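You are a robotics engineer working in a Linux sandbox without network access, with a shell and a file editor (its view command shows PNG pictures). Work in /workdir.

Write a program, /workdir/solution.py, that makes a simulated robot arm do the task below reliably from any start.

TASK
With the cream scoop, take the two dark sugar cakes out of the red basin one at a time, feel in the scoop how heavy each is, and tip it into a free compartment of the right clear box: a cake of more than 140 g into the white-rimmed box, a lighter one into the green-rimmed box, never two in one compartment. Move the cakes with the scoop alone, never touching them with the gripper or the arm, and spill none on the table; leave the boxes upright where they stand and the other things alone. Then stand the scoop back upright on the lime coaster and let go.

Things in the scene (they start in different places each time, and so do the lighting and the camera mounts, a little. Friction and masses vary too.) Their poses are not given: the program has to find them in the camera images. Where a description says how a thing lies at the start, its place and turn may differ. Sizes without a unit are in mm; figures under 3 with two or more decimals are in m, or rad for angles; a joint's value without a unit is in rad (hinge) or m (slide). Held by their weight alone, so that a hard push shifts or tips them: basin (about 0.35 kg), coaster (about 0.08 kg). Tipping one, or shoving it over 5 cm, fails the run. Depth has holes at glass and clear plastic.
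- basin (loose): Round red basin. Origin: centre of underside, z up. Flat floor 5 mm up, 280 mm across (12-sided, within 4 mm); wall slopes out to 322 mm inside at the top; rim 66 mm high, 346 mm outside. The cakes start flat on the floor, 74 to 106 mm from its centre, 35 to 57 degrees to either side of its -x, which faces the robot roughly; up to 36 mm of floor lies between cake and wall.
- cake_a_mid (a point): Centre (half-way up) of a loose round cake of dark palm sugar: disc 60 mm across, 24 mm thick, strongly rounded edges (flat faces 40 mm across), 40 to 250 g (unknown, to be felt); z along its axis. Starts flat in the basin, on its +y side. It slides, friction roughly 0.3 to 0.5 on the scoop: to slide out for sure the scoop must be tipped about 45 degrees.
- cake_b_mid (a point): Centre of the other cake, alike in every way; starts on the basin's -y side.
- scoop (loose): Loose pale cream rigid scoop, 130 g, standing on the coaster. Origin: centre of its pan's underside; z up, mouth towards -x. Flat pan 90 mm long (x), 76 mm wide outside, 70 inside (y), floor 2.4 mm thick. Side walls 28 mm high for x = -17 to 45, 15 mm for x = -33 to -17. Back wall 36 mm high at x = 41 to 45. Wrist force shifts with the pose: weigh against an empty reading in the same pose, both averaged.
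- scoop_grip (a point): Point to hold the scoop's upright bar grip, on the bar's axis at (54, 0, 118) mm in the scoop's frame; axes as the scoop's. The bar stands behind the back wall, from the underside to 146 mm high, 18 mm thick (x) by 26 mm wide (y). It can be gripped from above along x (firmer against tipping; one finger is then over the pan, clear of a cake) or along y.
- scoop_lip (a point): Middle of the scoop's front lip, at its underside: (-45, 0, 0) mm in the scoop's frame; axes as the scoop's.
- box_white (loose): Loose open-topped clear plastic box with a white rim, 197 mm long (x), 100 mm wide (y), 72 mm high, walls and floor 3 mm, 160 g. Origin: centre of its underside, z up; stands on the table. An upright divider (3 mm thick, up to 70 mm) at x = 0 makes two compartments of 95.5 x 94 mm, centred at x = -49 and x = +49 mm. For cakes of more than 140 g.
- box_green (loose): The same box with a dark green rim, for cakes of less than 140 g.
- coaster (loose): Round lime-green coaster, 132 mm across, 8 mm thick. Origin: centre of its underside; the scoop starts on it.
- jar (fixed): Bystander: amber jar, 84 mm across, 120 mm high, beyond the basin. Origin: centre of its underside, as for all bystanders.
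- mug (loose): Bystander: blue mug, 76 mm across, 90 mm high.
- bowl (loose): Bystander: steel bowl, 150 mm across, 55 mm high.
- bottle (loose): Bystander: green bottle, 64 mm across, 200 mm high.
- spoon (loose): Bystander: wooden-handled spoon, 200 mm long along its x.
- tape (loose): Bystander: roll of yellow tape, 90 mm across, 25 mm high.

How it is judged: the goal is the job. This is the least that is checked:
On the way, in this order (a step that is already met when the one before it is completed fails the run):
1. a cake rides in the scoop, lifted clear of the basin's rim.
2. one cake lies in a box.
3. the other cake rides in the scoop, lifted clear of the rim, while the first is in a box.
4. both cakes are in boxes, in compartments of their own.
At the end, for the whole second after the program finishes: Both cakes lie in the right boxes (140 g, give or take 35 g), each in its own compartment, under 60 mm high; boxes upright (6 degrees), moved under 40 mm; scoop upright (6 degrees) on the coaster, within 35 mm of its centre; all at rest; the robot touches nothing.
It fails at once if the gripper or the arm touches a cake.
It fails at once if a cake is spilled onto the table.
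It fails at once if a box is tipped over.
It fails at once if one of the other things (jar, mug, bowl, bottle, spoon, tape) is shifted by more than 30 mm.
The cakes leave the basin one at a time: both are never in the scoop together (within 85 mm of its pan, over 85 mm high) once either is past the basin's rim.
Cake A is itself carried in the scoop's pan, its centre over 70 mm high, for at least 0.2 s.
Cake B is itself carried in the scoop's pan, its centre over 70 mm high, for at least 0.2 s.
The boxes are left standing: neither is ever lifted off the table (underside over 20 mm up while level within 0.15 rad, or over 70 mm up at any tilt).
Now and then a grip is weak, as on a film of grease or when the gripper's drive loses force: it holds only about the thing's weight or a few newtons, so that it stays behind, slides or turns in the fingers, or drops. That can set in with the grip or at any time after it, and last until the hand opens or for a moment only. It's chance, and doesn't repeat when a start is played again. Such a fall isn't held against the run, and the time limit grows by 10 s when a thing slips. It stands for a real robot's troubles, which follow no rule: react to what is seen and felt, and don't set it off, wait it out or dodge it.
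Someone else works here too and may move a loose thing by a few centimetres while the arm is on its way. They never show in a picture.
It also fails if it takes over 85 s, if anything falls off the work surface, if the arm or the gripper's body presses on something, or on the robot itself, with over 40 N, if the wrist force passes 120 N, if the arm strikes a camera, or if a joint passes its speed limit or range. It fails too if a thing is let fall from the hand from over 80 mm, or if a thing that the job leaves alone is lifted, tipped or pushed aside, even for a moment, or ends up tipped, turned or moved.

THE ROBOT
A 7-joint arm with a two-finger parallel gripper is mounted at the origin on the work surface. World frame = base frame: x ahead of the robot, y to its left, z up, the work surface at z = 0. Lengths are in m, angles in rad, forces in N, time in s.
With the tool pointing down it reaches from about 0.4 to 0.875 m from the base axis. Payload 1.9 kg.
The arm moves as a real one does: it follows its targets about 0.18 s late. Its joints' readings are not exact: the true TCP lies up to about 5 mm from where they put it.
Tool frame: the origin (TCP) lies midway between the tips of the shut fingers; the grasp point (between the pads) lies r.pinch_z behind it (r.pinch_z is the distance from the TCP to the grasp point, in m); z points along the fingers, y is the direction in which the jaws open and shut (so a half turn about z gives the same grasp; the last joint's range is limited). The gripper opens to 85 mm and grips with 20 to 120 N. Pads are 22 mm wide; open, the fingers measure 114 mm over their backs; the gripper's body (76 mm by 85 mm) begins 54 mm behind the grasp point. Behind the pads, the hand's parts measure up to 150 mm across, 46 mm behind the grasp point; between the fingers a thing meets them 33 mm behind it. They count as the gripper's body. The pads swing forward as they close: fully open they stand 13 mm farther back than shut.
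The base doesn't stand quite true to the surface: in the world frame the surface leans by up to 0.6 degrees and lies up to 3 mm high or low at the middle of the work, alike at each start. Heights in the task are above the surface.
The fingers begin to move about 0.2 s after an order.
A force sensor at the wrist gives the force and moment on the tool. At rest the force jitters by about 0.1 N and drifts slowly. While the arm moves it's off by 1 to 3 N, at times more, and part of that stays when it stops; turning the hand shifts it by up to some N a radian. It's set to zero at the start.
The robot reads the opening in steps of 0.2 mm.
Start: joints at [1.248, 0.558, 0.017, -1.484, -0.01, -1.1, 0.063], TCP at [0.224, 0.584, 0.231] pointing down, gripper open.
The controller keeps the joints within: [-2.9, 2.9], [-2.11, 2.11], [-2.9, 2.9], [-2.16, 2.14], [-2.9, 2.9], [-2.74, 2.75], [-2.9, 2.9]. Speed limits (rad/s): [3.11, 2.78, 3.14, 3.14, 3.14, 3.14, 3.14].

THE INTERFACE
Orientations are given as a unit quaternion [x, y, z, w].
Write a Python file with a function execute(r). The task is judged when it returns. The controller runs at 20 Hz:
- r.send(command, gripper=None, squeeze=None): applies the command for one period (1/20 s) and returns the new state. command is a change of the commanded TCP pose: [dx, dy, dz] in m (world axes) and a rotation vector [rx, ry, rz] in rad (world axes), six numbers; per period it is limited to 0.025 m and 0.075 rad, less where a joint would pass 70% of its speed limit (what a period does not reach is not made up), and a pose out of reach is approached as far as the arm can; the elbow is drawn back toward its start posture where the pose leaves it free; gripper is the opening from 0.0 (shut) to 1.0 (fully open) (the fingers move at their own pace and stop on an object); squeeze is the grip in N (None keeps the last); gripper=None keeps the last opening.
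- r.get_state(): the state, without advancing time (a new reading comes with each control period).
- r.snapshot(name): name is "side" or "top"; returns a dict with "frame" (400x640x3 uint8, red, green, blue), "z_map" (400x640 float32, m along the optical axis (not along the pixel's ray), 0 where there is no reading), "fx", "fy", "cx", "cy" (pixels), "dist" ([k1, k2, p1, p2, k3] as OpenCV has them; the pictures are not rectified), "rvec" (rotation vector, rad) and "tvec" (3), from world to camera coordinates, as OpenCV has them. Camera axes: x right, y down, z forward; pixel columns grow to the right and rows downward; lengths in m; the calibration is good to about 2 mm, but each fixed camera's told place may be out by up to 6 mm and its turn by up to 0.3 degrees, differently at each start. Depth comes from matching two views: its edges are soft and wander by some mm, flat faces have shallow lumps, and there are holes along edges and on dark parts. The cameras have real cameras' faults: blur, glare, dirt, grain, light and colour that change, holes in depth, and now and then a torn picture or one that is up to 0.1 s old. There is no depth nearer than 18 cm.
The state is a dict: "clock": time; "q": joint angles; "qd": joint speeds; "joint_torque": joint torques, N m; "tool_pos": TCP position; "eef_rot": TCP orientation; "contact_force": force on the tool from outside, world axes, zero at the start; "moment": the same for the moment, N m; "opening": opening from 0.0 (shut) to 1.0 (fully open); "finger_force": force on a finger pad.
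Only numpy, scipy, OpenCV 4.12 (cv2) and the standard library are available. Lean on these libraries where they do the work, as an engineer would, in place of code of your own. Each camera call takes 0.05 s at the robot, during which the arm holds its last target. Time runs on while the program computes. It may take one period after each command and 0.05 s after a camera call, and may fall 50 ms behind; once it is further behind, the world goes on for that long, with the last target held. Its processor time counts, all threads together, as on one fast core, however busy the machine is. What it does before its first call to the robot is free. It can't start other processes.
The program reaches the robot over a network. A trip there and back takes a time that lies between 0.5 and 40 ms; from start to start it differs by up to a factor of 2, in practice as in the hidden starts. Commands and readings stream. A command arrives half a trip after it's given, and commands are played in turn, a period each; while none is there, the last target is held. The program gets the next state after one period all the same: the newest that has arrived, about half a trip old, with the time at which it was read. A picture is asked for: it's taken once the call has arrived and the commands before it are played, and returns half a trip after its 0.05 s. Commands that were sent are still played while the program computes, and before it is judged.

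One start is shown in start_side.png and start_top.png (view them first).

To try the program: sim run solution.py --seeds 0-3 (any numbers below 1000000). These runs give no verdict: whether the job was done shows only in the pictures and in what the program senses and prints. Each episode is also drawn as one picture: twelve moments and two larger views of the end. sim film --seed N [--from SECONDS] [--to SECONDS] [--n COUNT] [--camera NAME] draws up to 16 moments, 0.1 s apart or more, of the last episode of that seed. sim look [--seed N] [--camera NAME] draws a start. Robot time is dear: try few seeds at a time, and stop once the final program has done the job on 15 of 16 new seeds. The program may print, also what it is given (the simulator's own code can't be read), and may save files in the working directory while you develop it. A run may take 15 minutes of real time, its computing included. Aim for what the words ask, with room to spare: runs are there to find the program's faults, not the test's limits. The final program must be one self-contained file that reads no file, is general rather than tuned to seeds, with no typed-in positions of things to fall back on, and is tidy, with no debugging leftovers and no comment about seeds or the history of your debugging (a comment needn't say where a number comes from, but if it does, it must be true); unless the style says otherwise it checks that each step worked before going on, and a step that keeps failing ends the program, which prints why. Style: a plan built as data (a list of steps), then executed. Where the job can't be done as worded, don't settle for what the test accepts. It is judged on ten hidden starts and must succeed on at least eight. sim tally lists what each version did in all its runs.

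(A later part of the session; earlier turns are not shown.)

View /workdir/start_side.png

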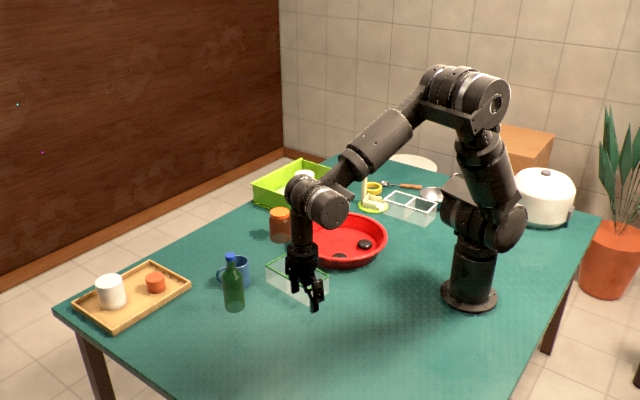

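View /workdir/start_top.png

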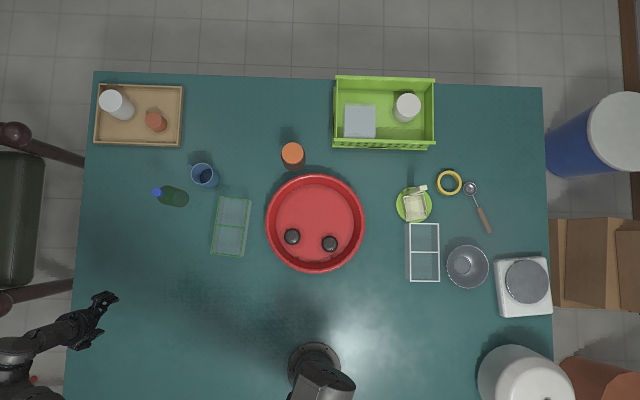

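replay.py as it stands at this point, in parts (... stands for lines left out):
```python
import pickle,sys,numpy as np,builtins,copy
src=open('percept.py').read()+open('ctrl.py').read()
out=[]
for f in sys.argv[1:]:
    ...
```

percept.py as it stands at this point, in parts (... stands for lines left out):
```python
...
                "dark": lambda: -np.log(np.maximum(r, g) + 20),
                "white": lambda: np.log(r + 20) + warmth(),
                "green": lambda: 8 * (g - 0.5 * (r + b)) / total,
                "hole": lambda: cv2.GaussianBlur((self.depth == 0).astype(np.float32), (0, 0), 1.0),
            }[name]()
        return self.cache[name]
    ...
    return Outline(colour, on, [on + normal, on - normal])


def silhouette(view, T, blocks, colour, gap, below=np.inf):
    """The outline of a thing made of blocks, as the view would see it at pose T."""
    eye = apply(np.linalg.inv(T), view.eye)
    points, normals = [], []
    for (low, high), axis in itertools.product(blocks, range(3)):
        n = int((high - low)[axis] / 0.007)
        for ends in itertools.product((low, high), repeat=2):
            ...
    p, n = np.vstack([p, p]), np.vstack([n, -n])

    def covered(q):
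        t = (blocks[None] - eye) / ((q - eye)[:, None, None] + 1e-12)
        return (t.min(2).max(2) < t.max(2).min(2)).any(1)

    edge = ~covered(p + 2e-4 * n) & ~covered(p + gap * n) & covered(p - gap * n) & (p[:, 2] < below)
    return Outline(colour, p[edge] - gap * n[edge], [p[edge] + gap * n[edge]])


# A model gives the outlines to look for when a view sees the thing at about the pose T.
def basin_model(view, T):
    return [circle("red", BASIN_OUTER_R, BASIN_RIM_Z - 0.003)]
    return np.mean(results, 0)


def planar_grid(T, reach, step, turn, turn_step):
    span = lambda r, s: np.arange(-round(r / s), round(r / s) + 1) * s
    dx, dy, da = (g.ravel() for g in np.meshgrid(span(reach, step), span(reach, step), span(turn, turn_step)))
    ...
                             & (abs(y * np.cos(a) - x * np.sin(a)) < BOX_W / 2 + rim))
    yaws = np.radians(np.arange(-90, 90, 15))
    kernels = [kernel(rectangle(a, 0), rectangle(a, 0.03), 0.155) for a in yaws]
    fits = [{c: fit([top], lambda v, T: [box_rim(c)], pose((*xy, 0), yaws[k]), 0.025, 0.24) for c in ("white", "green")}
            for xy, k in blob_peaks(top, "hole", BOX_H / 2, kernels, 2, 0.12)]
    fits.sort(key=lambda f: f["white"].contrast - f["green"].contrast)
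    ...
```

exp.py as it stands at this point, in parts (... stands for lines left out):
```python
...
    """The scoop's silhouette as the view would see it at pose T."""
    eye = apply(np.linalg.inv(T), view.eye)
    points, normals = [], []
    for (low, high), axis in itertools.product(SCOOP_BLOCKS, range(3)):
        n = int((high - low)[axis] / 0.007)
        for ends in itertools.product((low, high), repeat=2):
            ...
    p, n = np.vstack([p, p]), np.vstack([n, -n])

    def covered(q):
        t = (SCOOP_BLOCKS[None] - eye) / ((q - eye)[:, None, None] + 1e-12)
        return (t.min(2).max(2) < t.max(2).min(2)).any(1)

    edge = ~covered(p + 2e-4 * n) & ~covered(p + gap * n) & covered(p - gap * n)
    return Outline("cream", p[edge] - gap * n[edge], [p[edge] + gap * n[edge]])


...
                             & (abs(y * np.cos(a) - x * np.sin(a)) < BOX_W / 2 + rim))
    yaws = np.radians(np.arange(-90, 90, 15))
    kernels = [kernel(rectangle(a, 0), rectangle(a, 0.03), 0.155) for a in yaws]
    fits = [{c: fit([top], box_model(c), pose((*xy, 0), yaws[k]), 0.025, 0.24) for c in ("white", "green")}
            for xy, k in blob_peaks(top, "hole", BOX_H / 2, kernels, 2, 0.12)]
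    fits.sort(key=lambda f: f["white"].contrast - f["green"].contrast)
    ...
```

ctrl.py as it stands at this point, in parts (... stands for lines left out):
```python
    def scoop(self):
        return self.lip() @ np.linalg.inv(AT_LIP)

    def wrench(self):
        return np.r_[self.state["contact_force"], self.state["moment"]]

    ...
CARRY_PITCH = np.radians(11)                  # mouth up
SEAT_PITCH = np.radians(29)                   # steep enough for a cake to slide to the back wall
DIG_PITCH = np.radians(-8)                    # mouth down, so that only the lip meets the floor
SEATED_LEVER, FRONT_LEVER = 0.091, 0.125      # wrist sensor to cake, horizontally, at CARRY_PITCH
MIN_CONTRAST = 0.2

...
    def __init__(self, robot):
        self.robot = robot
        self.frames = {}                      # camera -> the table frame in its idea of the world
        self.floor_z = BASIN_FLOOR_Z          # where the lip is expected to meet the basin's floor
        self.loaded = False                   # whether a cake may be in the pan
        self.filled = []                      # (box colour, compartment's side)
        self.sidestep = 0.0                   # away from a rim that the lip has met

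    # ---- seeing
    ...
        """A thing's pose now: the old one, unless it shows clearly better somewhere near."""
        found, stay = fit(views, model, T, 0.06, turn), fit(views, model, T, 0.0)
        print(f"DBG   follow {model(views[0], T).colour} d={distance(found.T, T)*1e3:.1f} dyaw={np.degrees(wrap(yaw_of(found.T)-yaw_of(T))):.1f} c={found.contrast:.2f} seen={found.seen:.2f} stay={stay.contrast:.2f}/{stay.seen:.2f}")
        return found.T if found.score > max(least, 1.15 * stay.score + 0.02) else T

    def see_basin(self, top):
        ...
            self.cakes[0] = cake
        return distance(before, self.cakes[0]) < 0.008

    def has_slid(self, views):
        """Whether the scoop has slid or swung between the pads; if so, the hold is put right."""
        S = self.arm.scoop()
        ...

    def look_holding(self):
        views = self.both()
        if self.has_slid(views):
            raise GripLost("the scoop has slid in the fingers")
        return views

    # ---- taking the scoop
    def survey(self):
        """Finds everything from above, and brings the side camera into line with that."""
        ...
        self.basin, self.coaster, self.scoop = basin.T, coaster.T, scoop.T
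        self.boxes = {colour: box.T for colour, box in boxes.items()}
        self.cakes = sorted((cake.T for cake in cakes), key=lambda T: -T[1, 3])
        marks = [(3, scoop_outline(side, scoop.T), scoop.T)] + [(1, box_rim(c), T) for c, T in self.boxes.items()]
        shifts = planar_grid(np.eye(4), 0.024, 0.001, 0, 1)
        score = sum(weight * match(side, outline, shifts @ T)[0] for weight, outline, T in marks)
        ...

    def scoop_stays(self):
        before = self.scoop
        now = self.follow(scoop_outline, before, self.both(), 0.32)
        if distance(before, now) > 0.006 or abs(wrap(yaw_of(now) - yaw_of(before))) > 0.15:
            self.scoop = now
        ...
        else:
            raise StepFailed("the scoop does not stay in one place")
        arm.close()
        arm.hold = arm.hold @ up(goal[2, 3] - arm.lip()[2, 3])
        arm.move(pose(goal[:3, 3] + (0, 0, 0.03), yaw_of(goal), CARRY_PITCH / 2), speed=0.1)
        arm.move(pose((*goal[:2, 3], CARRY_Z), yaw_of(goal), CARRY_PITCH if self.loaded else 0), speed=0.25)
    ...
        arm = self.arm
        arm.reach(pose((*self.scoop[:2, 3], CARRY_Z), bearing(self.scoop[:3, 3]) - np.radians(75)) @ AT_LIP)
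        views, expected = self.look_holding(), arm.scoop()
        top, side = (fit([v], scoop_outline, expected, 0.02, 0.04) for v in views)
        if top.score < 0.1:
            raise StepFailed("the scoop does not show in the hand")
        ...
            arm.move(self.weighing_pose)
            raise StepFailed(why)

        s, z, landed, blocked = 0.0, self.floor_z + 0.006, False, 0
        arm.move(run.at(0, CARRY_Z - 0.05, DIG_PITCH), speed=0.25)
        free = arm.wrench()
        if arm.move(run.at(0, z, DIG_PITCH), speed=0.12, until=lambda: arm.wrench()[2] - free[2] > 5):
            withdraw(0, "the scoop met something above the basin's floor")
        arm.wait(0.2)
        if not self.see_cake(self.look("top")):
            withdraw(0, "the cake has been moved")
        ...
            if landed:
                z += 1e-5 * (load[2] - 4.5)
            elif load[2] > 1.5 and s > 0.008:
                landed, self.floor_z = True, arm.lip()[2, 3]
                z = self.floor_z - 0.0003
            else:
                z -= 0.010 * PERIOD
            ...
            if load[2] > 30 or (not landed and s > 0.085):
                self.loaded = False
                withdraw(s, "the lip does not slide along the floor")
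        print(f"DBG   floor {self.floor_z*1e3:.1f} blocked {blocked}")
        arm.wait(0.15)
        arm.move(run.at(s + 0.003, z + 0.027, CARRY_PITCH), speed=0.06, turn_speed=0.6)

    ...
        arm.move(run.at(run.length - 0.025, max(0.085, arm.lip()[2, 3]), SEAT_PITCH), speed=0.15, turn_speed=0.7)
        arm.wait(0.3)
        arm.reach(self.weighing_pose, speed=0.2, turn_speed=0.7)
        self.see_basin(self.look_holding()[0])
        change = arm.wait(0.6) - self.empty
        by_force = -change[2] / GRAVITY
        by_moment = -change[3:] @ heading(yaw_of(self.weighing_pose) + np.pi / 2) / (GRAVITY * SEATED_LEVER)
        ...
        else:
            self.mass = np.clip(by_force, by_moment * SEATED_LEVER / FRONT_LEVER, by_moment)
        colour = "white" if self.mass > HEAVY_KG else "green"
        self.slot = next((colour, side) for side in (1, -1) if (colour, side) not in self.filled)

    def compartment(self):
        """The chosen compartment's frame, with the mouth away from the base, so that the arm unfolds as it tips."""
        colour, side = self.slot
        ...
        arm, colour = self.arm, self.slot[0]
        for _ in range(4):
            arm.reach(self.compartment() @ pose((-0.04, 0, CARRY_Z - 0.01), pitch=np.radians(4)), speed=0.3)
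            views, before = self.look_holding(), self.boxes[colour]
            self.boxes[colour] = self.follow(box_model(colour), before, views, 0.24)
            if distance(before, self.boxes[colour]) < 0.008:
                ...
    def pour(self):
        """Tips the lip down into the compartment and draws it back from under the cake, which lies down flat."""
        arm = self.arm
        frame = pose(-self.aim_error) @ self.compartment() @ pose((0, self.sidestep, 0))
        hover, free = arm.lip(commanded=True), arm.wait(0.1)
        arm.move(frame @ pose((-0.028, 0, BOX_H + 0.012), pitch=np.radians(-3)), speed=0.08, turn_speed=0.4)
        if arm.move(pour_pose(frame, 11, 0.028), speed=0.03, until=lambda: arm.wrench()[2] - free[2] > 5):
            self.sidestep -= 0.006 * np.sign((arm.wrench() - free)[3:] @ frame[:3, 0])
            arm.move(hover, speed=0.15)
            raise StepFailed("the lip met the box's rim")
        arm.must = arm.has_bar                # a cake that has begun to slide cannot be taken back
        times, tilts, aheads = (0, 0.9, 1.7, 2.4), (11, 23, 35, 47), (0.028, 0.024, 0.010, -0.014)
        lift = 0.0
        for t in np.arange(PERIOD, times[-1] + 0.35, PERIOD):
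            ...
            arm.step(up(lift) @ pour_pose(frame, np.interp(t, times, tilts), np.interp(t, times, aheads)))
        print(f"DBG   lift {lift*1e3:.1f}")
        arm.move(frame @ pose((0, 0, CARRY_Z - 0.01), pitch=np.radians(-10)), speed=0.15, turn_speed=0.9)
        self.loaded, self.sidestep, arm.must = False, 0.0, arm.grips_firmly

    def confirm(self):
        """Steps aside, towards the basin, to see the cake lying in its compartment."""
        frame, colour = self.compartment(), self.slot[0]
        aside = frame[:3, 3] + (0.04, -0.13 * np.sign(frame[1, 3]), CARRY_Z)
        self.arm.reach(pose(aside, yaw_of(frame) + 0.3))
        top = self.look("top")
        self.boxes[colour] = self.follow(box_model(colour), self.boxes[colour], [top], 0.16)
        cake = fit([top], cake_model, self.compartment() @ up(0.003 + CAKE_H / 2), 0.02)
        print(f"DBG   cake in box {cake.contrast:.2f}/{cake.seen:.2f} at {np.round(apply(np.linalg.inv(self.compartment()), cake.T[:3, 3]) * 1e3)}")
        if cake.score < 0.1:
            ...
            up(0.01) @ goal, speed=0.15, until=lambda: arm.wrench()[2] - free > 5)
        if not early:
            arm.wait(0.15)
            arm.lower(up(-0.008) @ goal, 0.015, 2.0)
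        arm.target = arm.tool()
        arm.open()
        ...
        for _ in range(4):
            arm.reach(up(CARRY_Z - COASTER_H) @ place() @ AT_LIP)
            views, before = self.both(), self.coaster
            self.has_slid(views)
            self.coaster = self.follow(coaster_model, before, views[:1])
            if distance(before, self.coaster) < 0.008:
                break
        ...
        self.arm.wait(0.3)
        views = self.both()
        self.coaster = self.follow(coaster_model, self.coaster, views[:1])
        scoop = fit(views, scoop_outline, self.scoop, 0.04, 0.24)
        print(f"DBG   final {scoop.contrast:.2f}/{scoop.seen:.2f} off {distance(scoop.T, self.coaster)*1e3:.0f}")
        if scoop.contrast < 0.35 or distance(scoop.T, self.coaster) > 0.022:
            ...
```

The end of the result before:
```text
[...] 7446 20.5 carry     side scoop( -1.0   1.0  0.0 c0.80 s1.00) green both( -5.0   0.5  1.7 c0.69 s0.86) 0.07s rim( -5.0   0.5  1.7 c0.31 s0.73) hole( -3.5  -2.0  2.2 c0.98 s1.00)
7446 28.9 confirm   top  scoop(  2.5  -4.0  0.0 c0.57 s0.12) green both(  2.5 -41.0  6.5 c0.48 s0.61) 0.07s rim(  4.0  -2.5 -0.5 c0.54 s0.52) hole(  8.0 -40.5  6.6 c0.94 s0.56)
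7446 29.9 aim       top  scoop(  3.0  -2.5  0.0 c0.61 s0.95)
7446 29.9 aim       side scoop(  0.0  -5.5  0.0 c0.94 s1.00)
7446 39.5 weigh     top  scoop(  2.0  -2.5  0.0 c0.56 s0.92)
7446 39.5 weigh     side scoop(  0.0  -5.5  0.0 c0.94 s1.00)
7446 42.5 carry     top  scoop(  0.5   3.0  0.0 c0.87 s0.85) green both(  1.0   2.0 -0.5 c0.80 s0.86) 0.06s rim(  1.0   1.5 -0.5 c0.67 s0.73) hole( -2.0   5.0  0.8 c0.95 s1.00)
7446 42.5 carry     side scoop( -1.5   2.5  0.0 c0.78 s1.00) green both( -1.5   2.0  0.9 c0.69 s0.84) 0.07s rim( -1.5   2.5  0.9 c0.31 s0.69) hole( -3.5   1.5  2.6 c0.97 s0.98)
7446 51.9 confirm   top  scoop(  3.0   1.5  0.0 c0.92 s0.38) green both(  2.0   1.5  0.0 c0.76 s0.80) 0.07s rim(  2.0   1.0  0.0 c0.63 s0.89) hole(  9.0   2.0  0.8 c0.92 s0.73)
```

```bash
cd /workdir; python3 - <<'E'
s=open('percept.py').read()
def rep(a,b,n=1):
    global s
    assert s.count(a)==n,(a,s.count(a))
    s=s.replace(a,b)
a=s.index("# A model gives");b=s.index("def planar_grid")
s=s[:a]+'''# A model gives the outline to look for when a view sees the thing at about the pose T.
def basin_model(view, T):
    return circle("red", BASIN_OUTER_R, BASIN_RIM_Z - 0.003)


def coaster_model(view, T):
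    return circle("lime", COASTER_R, 0.75 * COASTER_H)


def cake_model(view, T):
    return circle("dark", CAKE_R, 0.0)


def held_scoop_model(view, T):
    return scoop_model(view, T, below=0.09)   # the fingers cover the rest


def box_model(colour):
    return lambda view, T: box_rim(colour)


def match(view, outline, poses):
    """For each pose: the mean edge contrast (-1 to 1; hidden points count 0) and the share in sight."""
    R, t = poses[:, :3, :3].transpose(0, 2, 1).astype(np.float32), poses[:, None, :3, 3].astype(np.float32)
    place = lambda points: points.astype(np.float32) @ R + t
    image, on = view.feature(outline.colour), place(outline.on)
    beside = np.max([view.sample(image, place(b)) for b in outline.beside], 0)
    seen = ~view.hidden(on)
    return (np.tanh((view.sample(image, on) - beside) / 0.4) * seen).mean(1), seen.mean(1)


'''+s[b:]
rep('''def silhouette(view, T, blocks, colour, gap, below=np.inf):
    """The outline of a thing made of blocks, as the view would see it at pose T."""''','''def scoop_model(view, T, below=np.inf, gap=0.004):
    """The scoop's silhouette as the view would see it at pose T."""''')
rep("itertools.product(blocks, range(3))","itertools.product(SCOOP_BLOCKS, range(3))")
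rep("(blocks[None] - eye)","(SCOOP_BLOCKS[None] - eye)")
rep("    return Outline(colour, p[edge]",'    return Outline("cream", p[edge]')
rep("lambda v, T: [box_rim(c)],","box_model(c),")
rep("cv2.GaussianBlur((self.depth == 0).astype(np.float32), (0, 0), 1.0)","(self.depth == 0).astype(np.float32)")
open('percept.py','w').write(s)

s=open('ctrl.py').read()
rep("SEATED_LEVER, FRONT_LEVER = 0.091, 0.125","SEATED_LEVER, FRONT_LEVER = 0.093, 0.127")
rep("        self.floor_z = BASIN_FLOOR_Z          # where the lip is expected to meet the basin's floor\n","")
rep("        self.sidestep = 0.0                   # away from a rim that the lip has met","        self.allowance = np.zeros(3)          # away from a rim that the lip has met")
rep('''    def wrench(self):''','''    def lip_is_at(self, height):
        """Puts the hold right, once the lip's true height is known by touch."""
        self.hold = self.hold @ up(height - self.lip()[2, 3])

    def wrench(self):''')
rep("arm.hold = arm.hold @ up(goal[2, 3] - arm.lip()[2, 3])","arm.lip_is_at(goal[2, 3])")
rep("        return found.T if found.score > max(least, 1.15 * stay.score + 0.02) else T","        return found.T if stay.seen > 0.25 and found.score > max(least, 1.15 * stay.score + 0.02) else T")
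a=s.index("    def has_slid");b=s.index("    # ---- taking the scoop")
s=s[:a]+'''    def slid_pose(self, views):
        """The scoop's pose if it has clearly slid or swung between the pads, else None."""
        S = self.arm.scoop()
        slips = np.array(list(itertools.product((-0.004, 0, 0.004), np.arange(-0.008, 0.009, 0.004),
                                                np.arange(-0.044, 0.013, 0.004), np.radians(np.arange(-24, 25, 3)))))
        poses = np.tile(np.eye(4), (len(slips), 1, 1))
        poses[:, :3, :3] = Rot.from_rotvec(np.outer(slips[:, 3], (1, 0, 0))).as_matrix()
        poses[:, :3, 3] = slips[:, :3]
        poses = S @ pose(GRIP_POINT) @ poses @ pose(-GRIP_POINT)
        score = sum(match(v, held_scoop_model(v, S), poses)[0] for v in views)
        firm = (abs(slips[:, 2]) < 0.005) & (abs(slips[:, 3]) < np.radians(4))
        best = np.argmax(score)
        print(f"DBG   hold {np.round(slips[best,:3]*1e3)} roll={np.degrees(slips[best,3]):.0f} score={score[best]:.2f} firm={score[firm].max():.2f}")
        return poses[best] if score[best] > max(0.5, 1.15 * score[firm].max() + 0.05) else None

    def has_slid(self, views):
        """Whether two looks agree that the scoop has moved in the hand; if so, the hold is put right."""
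        slid = None if self.slid_pose(views) is None else self.slid_pose(self.both())
        if slid is not None:
            self.arm.hold = self.arm.hold @ np.linalg.inv(self.arm.lip()) @ slid @ AT_LIP
        return slid is not None

    def look_holding(self):
        views = self.both()
        if self.has_slid(views):
            raise GripLost("the scoop has slid in the fingers")
        return views

'''+s[b:]
rep("marks = [(3, scoop_outline(side","marks = [(3, scoop_model(side")
rep("self.follow(scoop_outline,","self.follow(scoop_model,")
rep("fit([v], scoop_outline, expected","fit([v], held_scoop_model, expected")
rep("fit(views, scoop_outline, self.scoop, 0.04","fit(views, scoop_model, self.scoop, 0.04")
# dig
rep('''        s, z, landed, blocked = 0.0, self.floor_z + 0.006, False, 0''','''        s, z, landed, blocked = 0.0, BASIN_FLOOR_Z + 0.007, False, 0''')
rep('''            withdraw(0, "the scoop met something above the basin's floor")
''','''            if arm.lip()[2, 3] > BASIN_FLOOR_Z + 0.7 * CAKE_H:
                withdraw(0, "the scoop met something above the basin's floor")
            arm.lip_is_at(BASIN_FLOOR_Z)
            arm.move(run.at(0, z, DIG_PITCH))
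''')
rep('''                landed, self.floor_z = True, arm.lip()[2, 3]
                z = self.floor_z - 0.0003''','''                print(f"DBG   floor {arm.lip()[2,3]*1e3:.1f} at {s*1e3:.0f}")
                arm.lip_is_at(BASIN_FLOOR_Z)
                landed, z = True, BASIN_FLOOR_Z - 0.0003''')
rep('''        print(f"DBG   floor {self.floor_z*1e3:.1f} blocked {blocked}")\n''','''        if blocked > 1: print(f"DBG   blocked {blocked}")\n''')
rep('''        self.see_basin(self.look_holding()[0])
        change''','''        top = self.look_holding()[0]
        self.see_basin(top)
        change''')
rep('''if (colour, side) not in self.filled)
''','''if (colour, side) not in self.filled)
        self.boxes[colour] = self.follow(box_model(colour), self.boxes[colour], [top], 0.24, least=0.25)
''')
a=s.index("            views, before = self.look_holding(), self.boxes[colour]");b=s.index("    def pour(")
s=s[:a]+'''            (top, side), before = self.look_holding(), self.boxes[colour]
            seen = fit([top], held_scoop_model, arm.scoop(), 0.01)
            self.aim_error = (seen.T - arm.scoop())[:3, 3] * (seen.score > 0.25)
            for view in (top, side):
                view.blank_scoop(seen.T)
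            self.boxes[colour] = self.follow(box_model(colour), before, [top, top, side], 0.24, least=0.1)
            print("DBG   aim error", np.round(self.aim_error * 1e3, 1), round(seen.score, 2), np.round(arm.state['q'], 2))
            if distance(before, self.boxes[colour]) < 0.01:
                return
        raise StepFailed("the box does not stay in one place")

'''+s[b:]
rep("@ pose((0, self.sidestep, 0))","@ pose(self.allowance)")
rep("self.sidestep -= 0.006 * np.sign((arm.wrench() - free)[3:] @ frame[:3, 0])","self.allowance += (0, -0.004 * np.sign((arm.wrench() - free)[3:] @ frame[:3, 0]), 0.002)")
rep("self.loaded, self.sidestep, arm.must = False, 0.0,","self.loaded, self.allowance, arm.must = False, np.zeros(3),")
rep("(0, 0.9, 1.7, 2.4), (11, 23, 35, 47), (0.028, 0.024, 0.010, -0.014)","(0, 1.2, 1.8, 2.6), (11, 32, 40, 47), (0.031, 0.031, 0.024, -0.014)")
rep("pose((-0.028, 0, BOX_H + 0.012)","pose((-0.031, 0, BOX_H + 0.012)")
rep("pour_pose(frame, 11, 0.028), speed=0.03","pour_pose(frame, 11, 0.031), speed=0.03")
rep('''        top = self.look("top")
        self.boxes[colour] = self.follow(box_model(colour), self.boxes[colour], [top], 0.16)''','''        top = self.look("top")
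        top.blank_scoop(self.arm.scoop())
        self.boxes[colour] = fit([top], box_model(colour), self.boxes[colour], 0.015, 0.08).T''')
rep("aside = frame[:3, 3] + (0.04, -0.13 * np.sign","aside = frame[:3, 3] + (0.04, -0.17 * np.sign")
rep('''            self.has_slid(views)
            self.coaster''','''            self.has_slid(views)
            views[0].blank_scoop(arm.scoop())
            self.coaster''')
rep("self.follow(coaster_model, before, views[:1])","self.follow(coaster_model, before, views[:1], least=0.2)")
rep("0.015, 2.0)","0.012, 2.0)")
open('ctrl.py','w').write(s)
E
cat > inj.py <<'E'

# development-only fault injection
_EV=[]
def _hook(name,fn,nth=1):
    orig=getattr(Job,name); c=[0]
    def f(self):
        c[0]+=1
        if c[0]==nth: fn(self)
        return orig(self)
    setattr(Job,name,f)
def _later(job,delay,kind,dur=.5): _EV.append([job.robot.get_state()['clock']+delay,kind,dur])
_send=_R.send; _weak=[False]
def _s(s,c,**k):
    t=s.r.get_state()['clock']
    if k.get('gripper')==1.0: _weak[0]=False
    for e in list(_EV):
        if t>=e[0]:
            if e[1]=='weak': _weak[0]=True; _EV.remove(e)
            elif t<e[0]+e[2]: k['gripper']=e[1]
            else: k.setdefault('gripper',0.0); _EV.remove(e)
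    st=dict(_send(s,c,**k))
    if _weak[0]: st['finger_force']=4.4
    if any(t>=e[0] for e in _EV) or (t-getattr(s,'last',-9)<.35): st['finger_force']=98.;st['opening']=.2
    if any(t>=e[0] for e in _EV): s.last=t
    return st
_R.send=_s
def _sh(T,x,y,a=0): return pose(T[:3,3]+(x,y,0),yaw_of(T)+a)
E
cat > injA.py <<'E'
def _a(j): j.scoop=_sh(j.scoop,.02,-.025,.1); j.coaster=_sh(j.coaster,-.03,.025)
def _b_(j): j.basin=_sh(j.basin,.03,.02); j.cakes=[_sh(c,.03,.02) for c in j.cakes]
def _c(j): j.boxes={k:_sh(T,.035,-.02,.1) for k,T in j.boxes.items()}
_hook('grasp',_a);_hook('aim',_b_);_hook('carry',_c);_hook('carry',lambda j:_later(j,1.0,'weak'),2)
E
cat > injB.py <<'E'
_hook('grasp',lambda j:_later(j,5.7,.25,1.0)); _hook('aim',lambda j:_later(j,1.7,.25,.5),2)
E
cat > injC.py <<'E'
_hook('weigh',lambda j:_later(j,1.9,.25,.5))
E
for x in A B C; do cat percept.py ctrl.py wrap.py inj.py inj$x.py > dev$x.py; done
sim run devA.py --seeds 6; sim run devB.py --seeds 7;  sim run devC.py --seeds 8
```

```text
seed 6: stopped at 77.76 s: the program stopped with an error, or used up its computing time (77.76 s, 2.6 s of it while the program computed)
  peaks (forces smoothed over 0.04 s; joint_speed as a share of its limit): {'wrist_N': 32.37, 'joint_speed': 0.6}
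  printed:
    Traceback (most recent call last):
      File "/workdir/devA.py", line 901, in execute
        n=f'data/r{int(_t.time()*100)%100000000}.pkl'; _b.print(n); _pk.dump((w.log,w.shots,w.txt),open(n,'wb'))
                                                                    ~~~~~~~~^^^^^^^^^^^^^^^^^^^^^^^^^^^^^^^^^^^^
    OSError: [Errno 27] File too large
    0.0 survey
    {'basin': ([0.576, -0.01], 0, 0.81), 'coaster': ([0.575, -0.338], 0, 0.51), 'scoop': ([0.562, -0.347], -16, 0.88), 'green box': ([0.384, -0.373], -1, 0.74), 'white box': ([0.419, 0.352], 4, 0.8), 0: ([0.539, 0.065], 0, 0.91), 1: ([0.505, -0.071], 0, 0.84)}
    0.7 grasp
      follow cream d=29.8 dyaw=-5.8 c=0.71 seen=0.84 stay=0.30/0.78
      follow cream d=1.0 dyaw=2.6 c=0.72 seen=0.82 stay=0.72/0.80
      follow cream d=1.1 dyaw=2.2 c=0.68 seen=0.74 stay=0.68/0.73
    8.4 calibrate
      hold [0. 4. 0.] roll=0 score=1.49 firm=1.49
      cal err=[ 2.7 -1. ] off=0.2 top=0.84/0.88 side=0.81/1.00 [ 3. -4.]
      follow red d=0.5 dyaw=0.0 c=0.80 seen=0.90 stay=0.81/0.88
      follow dark d=0.0 dyaw=0.0 c=0.89 seen=1.00 stay=0.89/1.00
    10.5 aim
      hold [-4.  0.  0.] roll=0 score=1.29 firm=1.29
      follow red d=36.9 dyaw=0.0 c=0.80 seen=0.60 stay=0.04/0.58
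      follow dark d=1.5 dyaw=0.0 c=0.86 seen=1.00 stay=0.85/1.00
      hold [ 0.  0. -4.] roll=0 score=1.35 firm=1.35
      follow red d=2.0 dyaw=0.0 c=0.79 seen=0.56 stay=0.81/0.54
      follow dark d=1.5 dyaw=0.0 c=0.86 seen=1.00 stay=0.85/1.00
    14.2 dig
      follow red d=1.1 dyaw=0.0 c=0.81 seen=0.73 stay=0.80/0.71
      follow dark d=5.2 dyaw=0.0 c=0.73 seen=0.38 stay=0.87/0.25
      floor 5.4 at 26
    19.9 weigh
      hold [-4.  0.  0.] roll=0 score=1.26 firm=1.26
      follow red d=2.2 dyaw=0.0 c=0.77 seen=0.58 stay=0.75/0.56
      weigh force 53 g moment 36 g
      follow green d=0.0 dyaw=0.0 c=0.73 seen=1.00 stay=0.73/1.00
    22.8 carry
      hold [4. 0. 0.] roll=3 score=1.41 firm=1.41
      follow green d=41.2 dyaw=-6.0 c=0.50 seen=0.67 stay=-0.16/0.63
      aim error [-7.5 -7.   0. ] 0.74 [-0.52  0.54 -0.36 -1.67  0.31 -0.93  0.49]
      hold [ 4. -4. -4.] roll=6 score=1.37 firm=1.33
      follow green d=0.5 dyaw=0.9 c=0.50 seen=0.66 stay=0.48/0.67
      aim error [-7.  -6.5  0. ] 0.68 [-0.52  0.47 -0.34 -1.77  0.28 -0.87  0.59]
    26.1 pour
      lift 0.0
    31.9 confirm
      cake in box 0.82/0.73 at [-10.   2.  15.]
    a cake of 40 g lies in the green-rimmed box
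      follow red d=2.1 dyaw=0.0 c=0.80 seen=1.00 stay=0.76/1.00
    33.1 aim
      hold [-4.  8.  0.] roll=0 score=1.26 firm=1.26
      follow red d=2.7 dyaw=0.0 c=0.76 seen=0.60 stay=0.71/0.60
      follow dark d=2.5 dyaw=0.0 c=0.83 seen=1.00 stay=0.79/1.00
    37.2 dig
      follow red d=2.1 dyaw=0.0 c=0.80 seen=0.58 stay=0.75/0.58
      follow dark d=2.5 dyaw=0.0 c=0.84 seen=1.00 stay=0.80/1.00
      floor 4.0 at 40
    42.9 weigh
      hold [-4.  8. -4.] roll=0 score=1.51 firm=1.51
      follow red d=13.9 dyaw=0.0 c=0.80 seen=0.67 stay=0.34/0.67
      weigh force 214 g moment 242 g
      follow white d=39.7 dyaw=-6.3 c=0.89 seen=0.82 stay=-0.18/1.00
    45.8 carry
    carry: the grip has gone weak
    46.9 release
      hold [-4.  0. -4.] roll=0 score=0.89 firm=0.89
    51.0 grasp
      follow cream d=11.0 dyaw=0.3 c=0.67 seen=0.87 stay=0.12/0.85
      follow cream d=1.0 dyaw=0.8 c=0.79 seen=0.84 stay=0.77/0.85
      follow cream d=1.1 dyaw=0.5 c=0.78 seen=0.85 stay=0.78/0.84
    56.7 weigh
      hold [-4.  0.  0.] roll=0 score=1.60 firm=1.60
      follow red d=0.0 dyaw=0.0 c=0.79 seen=0.67 stay=0.79/0.67
      weigh force 224 g moment 233 g
      follow white d=0.5 dyaw=1.4 c=0.89 seen=0.81 stay=0.88/0.81
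    59.9 carry
      hold [4. 8. 8.] roll=0 score=0.70 firm=0.62
      follow white d=1.5 dyaw=0.5 c=0.44 seen=0.62 stay=0.39/0.60
      aim error [-9.  3.  0.] 0.41 [ 1.24  0.62 -0.63 -1.7   0.39 -0.89  1.99]
    63.8 pour
      lift 0.9
    69.7 confirm
      cake in box 0.85/1.00 at [-11.   2.  15.]
    a cake of 231 g lies in the white-rimmed box
      follow red d=1.5 dyaw=0.0 c=0.79 seen=1.00 stay=0.79/0.98
    70.8 put_back
      hold [ 4. -8.  0.] roll=0 score=1.66 firm=1.66
      follow lime d=40.8 dyaw=0.0 c=0.77 seen=0.50 stay=0.02/0.54
      hold [ 4. -8.  0.] roll=0 score=1.66 firm=1.66
      follow lime d=2.1 dyaw=0.0 c=0.77 seen=0.58 stay=0.74/0.58
    76.6 inspect
      follow lime d=2.5 dyaw=0.0 c=0.65 seen=0.96 stay=0.61/0.96
      final 0.81/1.00 off 9
    the scoop stands on the coaster
    data/r21764367.pkl
seed 6 drawn, picture: /workdir/pics/film_15_6.png
1 run
seed 7: stopped at 82.73 s: the program stopped with an error, or used up its computing time (82.73 s, 2.95 s of it while the program computed)
  peaks (forces smoothed over 0.04 s; joint_speed as a share of its limit): {'wrist_N': 20.1, 'joint_speed': 0.63}
  printed:
    Traceback (most recent call last):
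      File "/workdir/devB.py", line 901, in execute
        n=f'data/r{int(_t.time()*100)%100000000}.pkl'; _b.print(n); _pk.dump((w.log,w.shots,w.txt),open(n,'wb'))
                                                                    ~~~~~~~~^^^^^^^^^^^^^^^^^^^^^^^^^^^^^^^^^^^^
    OSError: [Errno 27] File too large
    0.0 survey
    {'basin': ([0.527, 0.02], 0, 0.8), 'coaster': ([0.596, -0.23], 0, 0.44), 'scoop': ([0.581, -0.239], 17, 0.77), 'green box': ([0.419, -0.279], 3, 0.71), 'white box': ([0.47, 0.352], 6, 0.89), 0: ([0.46, -0.034], 0, 0.91), 1: ([0.469, 0.096], 0, 0.9)}
    0.7 grasp
      follow cream d=15.2 dyaw=-12.5 c=0.62 seen=0.50 stay=0.54/0.50
      follow cream d=14.5 dyaw=-10.8 c=0.56 seen=0.51 stay=0.48/0.50
    7.5 calibrate
    calibrate: the scoop has left the fingers
    7.8 release
      follow red d=0.0 dyaw=0.0 c=0.80 seen=1.00 stay=0.80/1.00
      found 0.66/1.00 [ 0.574 -0.243  0.008] 19
    11.9 grasp
      follow cream d=11.0 dyaw=-0.8 c=0.60 seen=0.50 stay=0.56/0.50
      follow cream d=13.9 dyaw=-16.8 c=0.57 seen=0.50 stay=0.50/0.50
    18.4 calibrate
      hold [4. 0. 0.] roll=3 score=0.86 firm=0.86
      cal err=[ 2. -3.] off=3.4 top=0.87/0.41 side=0.53/1.00 [0. 3.]
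      follow red d=0.0 dyaw=0.0 c=0.79 seen=0.77 stay=0.79/0.77
      follow dark d=0.5 dyaw=0.0 c=0.90 seen=0.67 stay=0.90/0.67
    20.8 aim
      hold [-4.  4.  4.] roll=-3 score=1.08 firm=1.08
      follow red d=0.0 dyaw=0.0 c=0.80 seen=0.58 stay=0.80/0.58
      follow dark d=0.0 dyaw=0.0 c=0.90 seen=1.00 stay=0.90/1.00
    23.1 dig
      follow red d=0.7 dyaw=0.0 c=0.76 seen=0.79 stay=0.78/0.77
      follow dark d=69.4 dyaw=0.0 c=0.12 seen=0.75 stay=0.00/0.00
      floor 5.4 at 26
    28.6 weigh
      hold [-4.  4.  4.] roll=-3 score=1.03 firm=1.03
      follow red d=7.0 dyaw=0.0 c=0.75 seen=0.54 stay=0.49/0.56
      weigh force 139 g moment 128 g
      follow green d=6.5 dyaw=1.3 c=0.69 seen=1.00 stay=0.00/1.00
    31.5 carry
      hold [4. 0. 4.] roll=0 score=1.01 firm=1.01
      follow green d=1.6 dyaw=0.0 c=0.52 seen=0.54 stay=0.49/0.53
      aim error [-5.5 -1.   0. ] 0.5 [-0.25  0.45 -0.45 -1.87  0.34 -0.83  0.61]
    34.1 pour
      lift 0.0
    39.9 confirm
      cake in box 0.82/1.00 at [-14.  -0.  15.]
    a cake of 131 g lies in the green-rimmed box
      follow red d=1.5 dyaw=0.0 c=0.79 seen=0.81 stay=0.76/0.81
    41.1 aim
    aim: the scoop has left the fingers
    43.7 release
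      follow red d=1.5 dyaw=0.0 c=0.79 seen=1.00 stay=0.77/1.00
      found 0.80/1.00 [ 0.527 -0.058  0.005] -28
    47.6 grasp
      follow cream d=4.5 dyaw=0.5 c=0.77 seen=0.57 stay=0.74/0.57
      follow cream d=3.2 dyaw=-0.9 c=0.80 seen=0.55 stay=0.76/0.53
    53.6 aim
      hold [-4.  4.  4.] roll=0 score=1.12 firm=1.12
      follow red d=2.0 dyaw=0.0 c=0.79 seen=0.65 stay=0.77/0.62
      follow dark d=11.0 dyaw=0.0 c=0.86 seen=1.00 stay=0.26/1.00
      hold [-4.  8.  4.] roll=0 score=1.12 firm=1.12
      follow red d=2.0 dyaw=0.0 c=0.80 seen=0.62 stay=0.77/0.62
      follow dark d=0.0 dyaw=0.0 c=0.86 seen=1.00 stay=0.86/1.00
    57.3 dig
      follow red d=4.0 dyaw=0.0 c=0.77 seen=0.60 stay=0.76/0.58
      follow dark d=0.0 dyaw=0.0 c=0.88 seen=1.00 stay=0.88/1.00
      floor 5.0 at 34
    62.9 weigh
      hold [-4.  8.  4.] roll=0 score=1.06 firm=1.06
      follow red d=9.7 dyaw=0.0 c=0.80 seen=0.67 stay=0.27/0.67
      weigh force 197 g moment 202 g
      follow white d=0.0 dyaw=-0.9 c=0.89 seen=0.98 stay=0.89/0.94
    65.8 carry
      hold [4. 4. 8.] roll=12 score=0.67 firm=0.57
      follow white d=2.1 dyaw=0.0 c=0.65 seen=0.65 stay=0.57/0.65
      aim error [-6.  0.  0.] 0.54 [ 1.13  0.66 -0.59 -1.61  0.38 -0.93  1.9 ]
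    69.6 pour
      lift 1.1
    75.5 confirm
      cake in box 0.83/0.58 at [-10.  -2.  15.]
    a cake of 201 g lies in the white-rimmed box
      follow red d=0.5 dyaw=0.0 c=0.77 seen=0.83 stay=0.77/0.83
    76.6 put_back
      hold [0. 0. 4.] roll=0 score=1.10 firm=1.10
      follow lime d=1.1 dyaw=0.0 c=0.79 seen=0.56 stay=0.78/0.54
    81.6 inspect
      follow lime d=4.0 dyaw=0.0 c=0.70 seen=0.75 stay=0.68/0.71
      final 0.54/0.74 off 5
    the scoop stands on the coaster
    data/r21774888.pkl
seed 7 drawn, picture: /workdir/pics/film_16_7.png
1 run
seed 8: stopped at 82.64 s: the program stopped with an error, or used up its computing time (82.64 s, 3.08 s of it while the program computed)
  peaks (forces smoothed over 0.04 s; joint_speed as a share of its limit): {'wrist_N': 34.99, 'joint_speed': 0.57}
  printed:
    Traceback (most recent call last):
      File "/workdir/devC.py", line 901, in execute
        n=f'data/r{int(_t.time()*100)%100000000}.pkl'; _b.print(n); _pk.dump((w.log,w.shots,w.txt),open(n,'wb'))
                                                                    ~~~~~~~~^^^^^^^^^^^^^^^^^^^^^^^^^^^^^^^^^^^^
    OSError: [Errno 27] File too large
    0.0 survey
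    {'basin': ([0.522, 0.026], 0, 0.76), 'coaster': ([0.574, -0.336], 0, 0.48), 'scoop': ([0.559, -0.339], 1, 0.77), 'green box': ([0.462, 0.293], 2, 0.78), 'white box': ([0.391, -0.321], -1, 0.88), 0: ([0.458, 0.078], 0, 0.88), 1: ([0.463, -0.053], 0, 0.61)}
    0.7 grasp
      follow cream d=4.2 dyaw=0.5 c=0.65 seen=0.78 stay=0.59/0.77
      follow cream d=6.0 dyaw=1.3 c=0.63 seen=0.72 stay=0.57/0.72
    7.5 calibrate
      hold [ 0. -4.  4.] roll=0 score=1.54 firm=1.54
      cal err=[-5.9 -1.9] off=1.6 top=0.81/0.87 side=0.90/1.00 [ 4. -1.]
      follow red d=0.5 dyaw=0.0 c=0.76 seen=0.83 stay=0.77/0.81
      follow dark d=0.0 dyaw=0.0 c=0.88 seen=1.00 stay=0.88/1.00
    9.8 aim
      hold [0. 0. 0.] roll=0 score=1.05 firm=1.05
      follow red d=0.5 dyaw=0.0 c=0.76 seen=0.71 stay=0.76/0.71
      follow dark d=0.0 dyaw=0.0 c=0.89 seen=1.00 stay=0.89/1.00
    12.2 dig
      follow red d=0.7 dyaw=0.0 c=0.73 seen=0.67 stay=0.73/0.67
      follow dark d=60.3 dyaw=0.0 c=0.17 seen=0.46 stay=0.00/0.00
      floor 4.7 at 36
    17.9 weigh
      hold [  4.   0. -36.] roll=0 score=0.75 firm=0.47
      hold [ 0.  0. -4.] roll=-6 score=0.30 firm=0.28
      follow red d=1.0 dyaw=0.0 c=0.75 seen=0.77 stay=0.74/0.77
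    weigh: the grip has gone weak
    20.5 release
      hold [ 4. -8. -8.] roll=-6 score=0.22 firm=0.13
    release: the scoop has left the fingers
    20.9 release
      follow red d=1.1 dyaw=0.0 c=0.76 seen=1.00 stay=0.75/1.00
      found 0.79/1.00 [0.522 0.026 0.005] -52
    24.8 grasp
      follow cream d=1.5 dyaw=0.0 c=0.78 seen=0.58 stay=0.76/0.57
      follow cream d=1.1 dyaw=0.5 c=0.70 seen=0.60 stay=0.64/0.61
    grasp: the grip has gone weak
    30.0 release
      hold [ 4. -4.  0.] roll=3 score=0.90 firm=0.90
    32.6 grasp
      follow cream d=5.7 dyaw=0.9 c=0.73 seen=0.59 stay=0.66/0.59
    35.8 weigh
      hold [0. 0. 0.] roll=0 score=1.01 firm=1.01
      follow red d=0.7 dyaw=0.0 c=0.75 seen=0.75 stay=0.74/0.75
      weigh force 250 g moment 261 g
      follow white d=0.0 dyaw=0.0 c=0.88 seen=1.00 stay=0.88/1.00
    38.8 carry
      hold [ 0. -8. -4.] roll=6 score=0.71 firm=0.68
      follow white d=3.0 dyaw=-1.3 c=0.37 seen=0.52 stay=0.22/0.49
      aim error [12. -4.  0.] 0.33 [-0.33  0.46 -0.46 -1.81  0.32 -0.89  0.64]
    41.6 pour
      lift 5.1
    47.6 confirm
      cake in box 0.78/0.69 at [-14.   7.  15.]
    a cake of 258 g lies in the white-rimmed box
      follow red d=1.1 dyaw=0.0 c=0.75 seen=0.92 stay=0.74/0.92
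    48.8 aim
      hold [-4. -4.  0.] roll=0 score=1.58 firm=1.58
      follow red d=2.9 dyaw=0.0 c=0.77 seen=0.60 stay=0.72/0.62
      follow dark d=1.1 dyaw=0.0 c=0.61 seen=1.00 stay=0.61/1.00
    53.1 dig
      follow red d=2.9 dyaw=0.0 c=0.76 seen=0.56 stay=0.70/0.56
      follow dark d=0.7 dyaw=0.0 c=0.62 seen=1.00 stay=0.62/1.00
      floor 4.6 at 36
    58.7 weigh
      hold [-4. -4. -4.] roll=0 score=1.45 firm=1.45
      follow red d=5.3 dyaw=0.0 c=0.74 seen=0.83 stay=0.60/0.83
      weigh force 68 g moment 76 g
      follow green d=53.5 dyaw=1.3 c=0.54 seen=0.26 stay=0.78/0.13
    61.6 carry
      hold [-4.  4. -4.] roll=3 score=1.32 firm=1.32
      follow green d=11.7 dyaw=0.8 c=0.38 seen=0.49 stay=0.16/0.42
      aim error [  2.  -11.5   0. ] 0.85 [ 1.09  0.61 -0.64 -1.67  0.39 -0.93  1.87]
      hold [-4.  4. -4.] roll=3 score=1.41 firm=1.41
      follow green d=0.7 dyaw=0.0 c=0.42 seen=0.45 stay=0.36/0.49
      aim error [  4.5 -11.    0. ] 0.86 [ 1.06  0.58 -0.56 -1.67  0.32 -0.92  1.93]
    66.4 pour
    pour: the lip met the box's rim
    68.6 carry
      hold [-4. -4. -4.] roll=6 score=1.31 firm=1.30
      follow green d=0.7 dyaw=0.0 c=0.44 seen=0.45 stay=0.38/0.49
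      aim error [ 4.5 -8.5  0. ] 0.84 [ 0.89  0.48 -0.28 -1.74  0.1  -0.88  2.11]
    69.4 pour
      lift 0.0
    75.3 confirm
      cake in box 0.82/0.54 at [-7. -9. 15.]
    a cake of 74 g lies in the green-rimmed box
      follow red d=0.7 dyaw=0.0 c=0.75 seen=0.88 stay=0.75/0.88
    76.5 put_back
      hold [0. 0. 0.] roll=0 score=1.70 firm=1.70
      follow lime d=4.3 dyaw=0.0 c=0.77 seen=0.58 stay=0.73/0.56
    81.5 inspect
      follow lime d=3.0 dyaw=0.0 c=0.66 seen=1.00 stay=0.61/1.00
      final 0.75/1.00 off 3
    the scoop stands on the coaster
    data/r21786508.pkl
seed 8 drawn, picture: /workdir/pics/film_17_8.png
1 run
```

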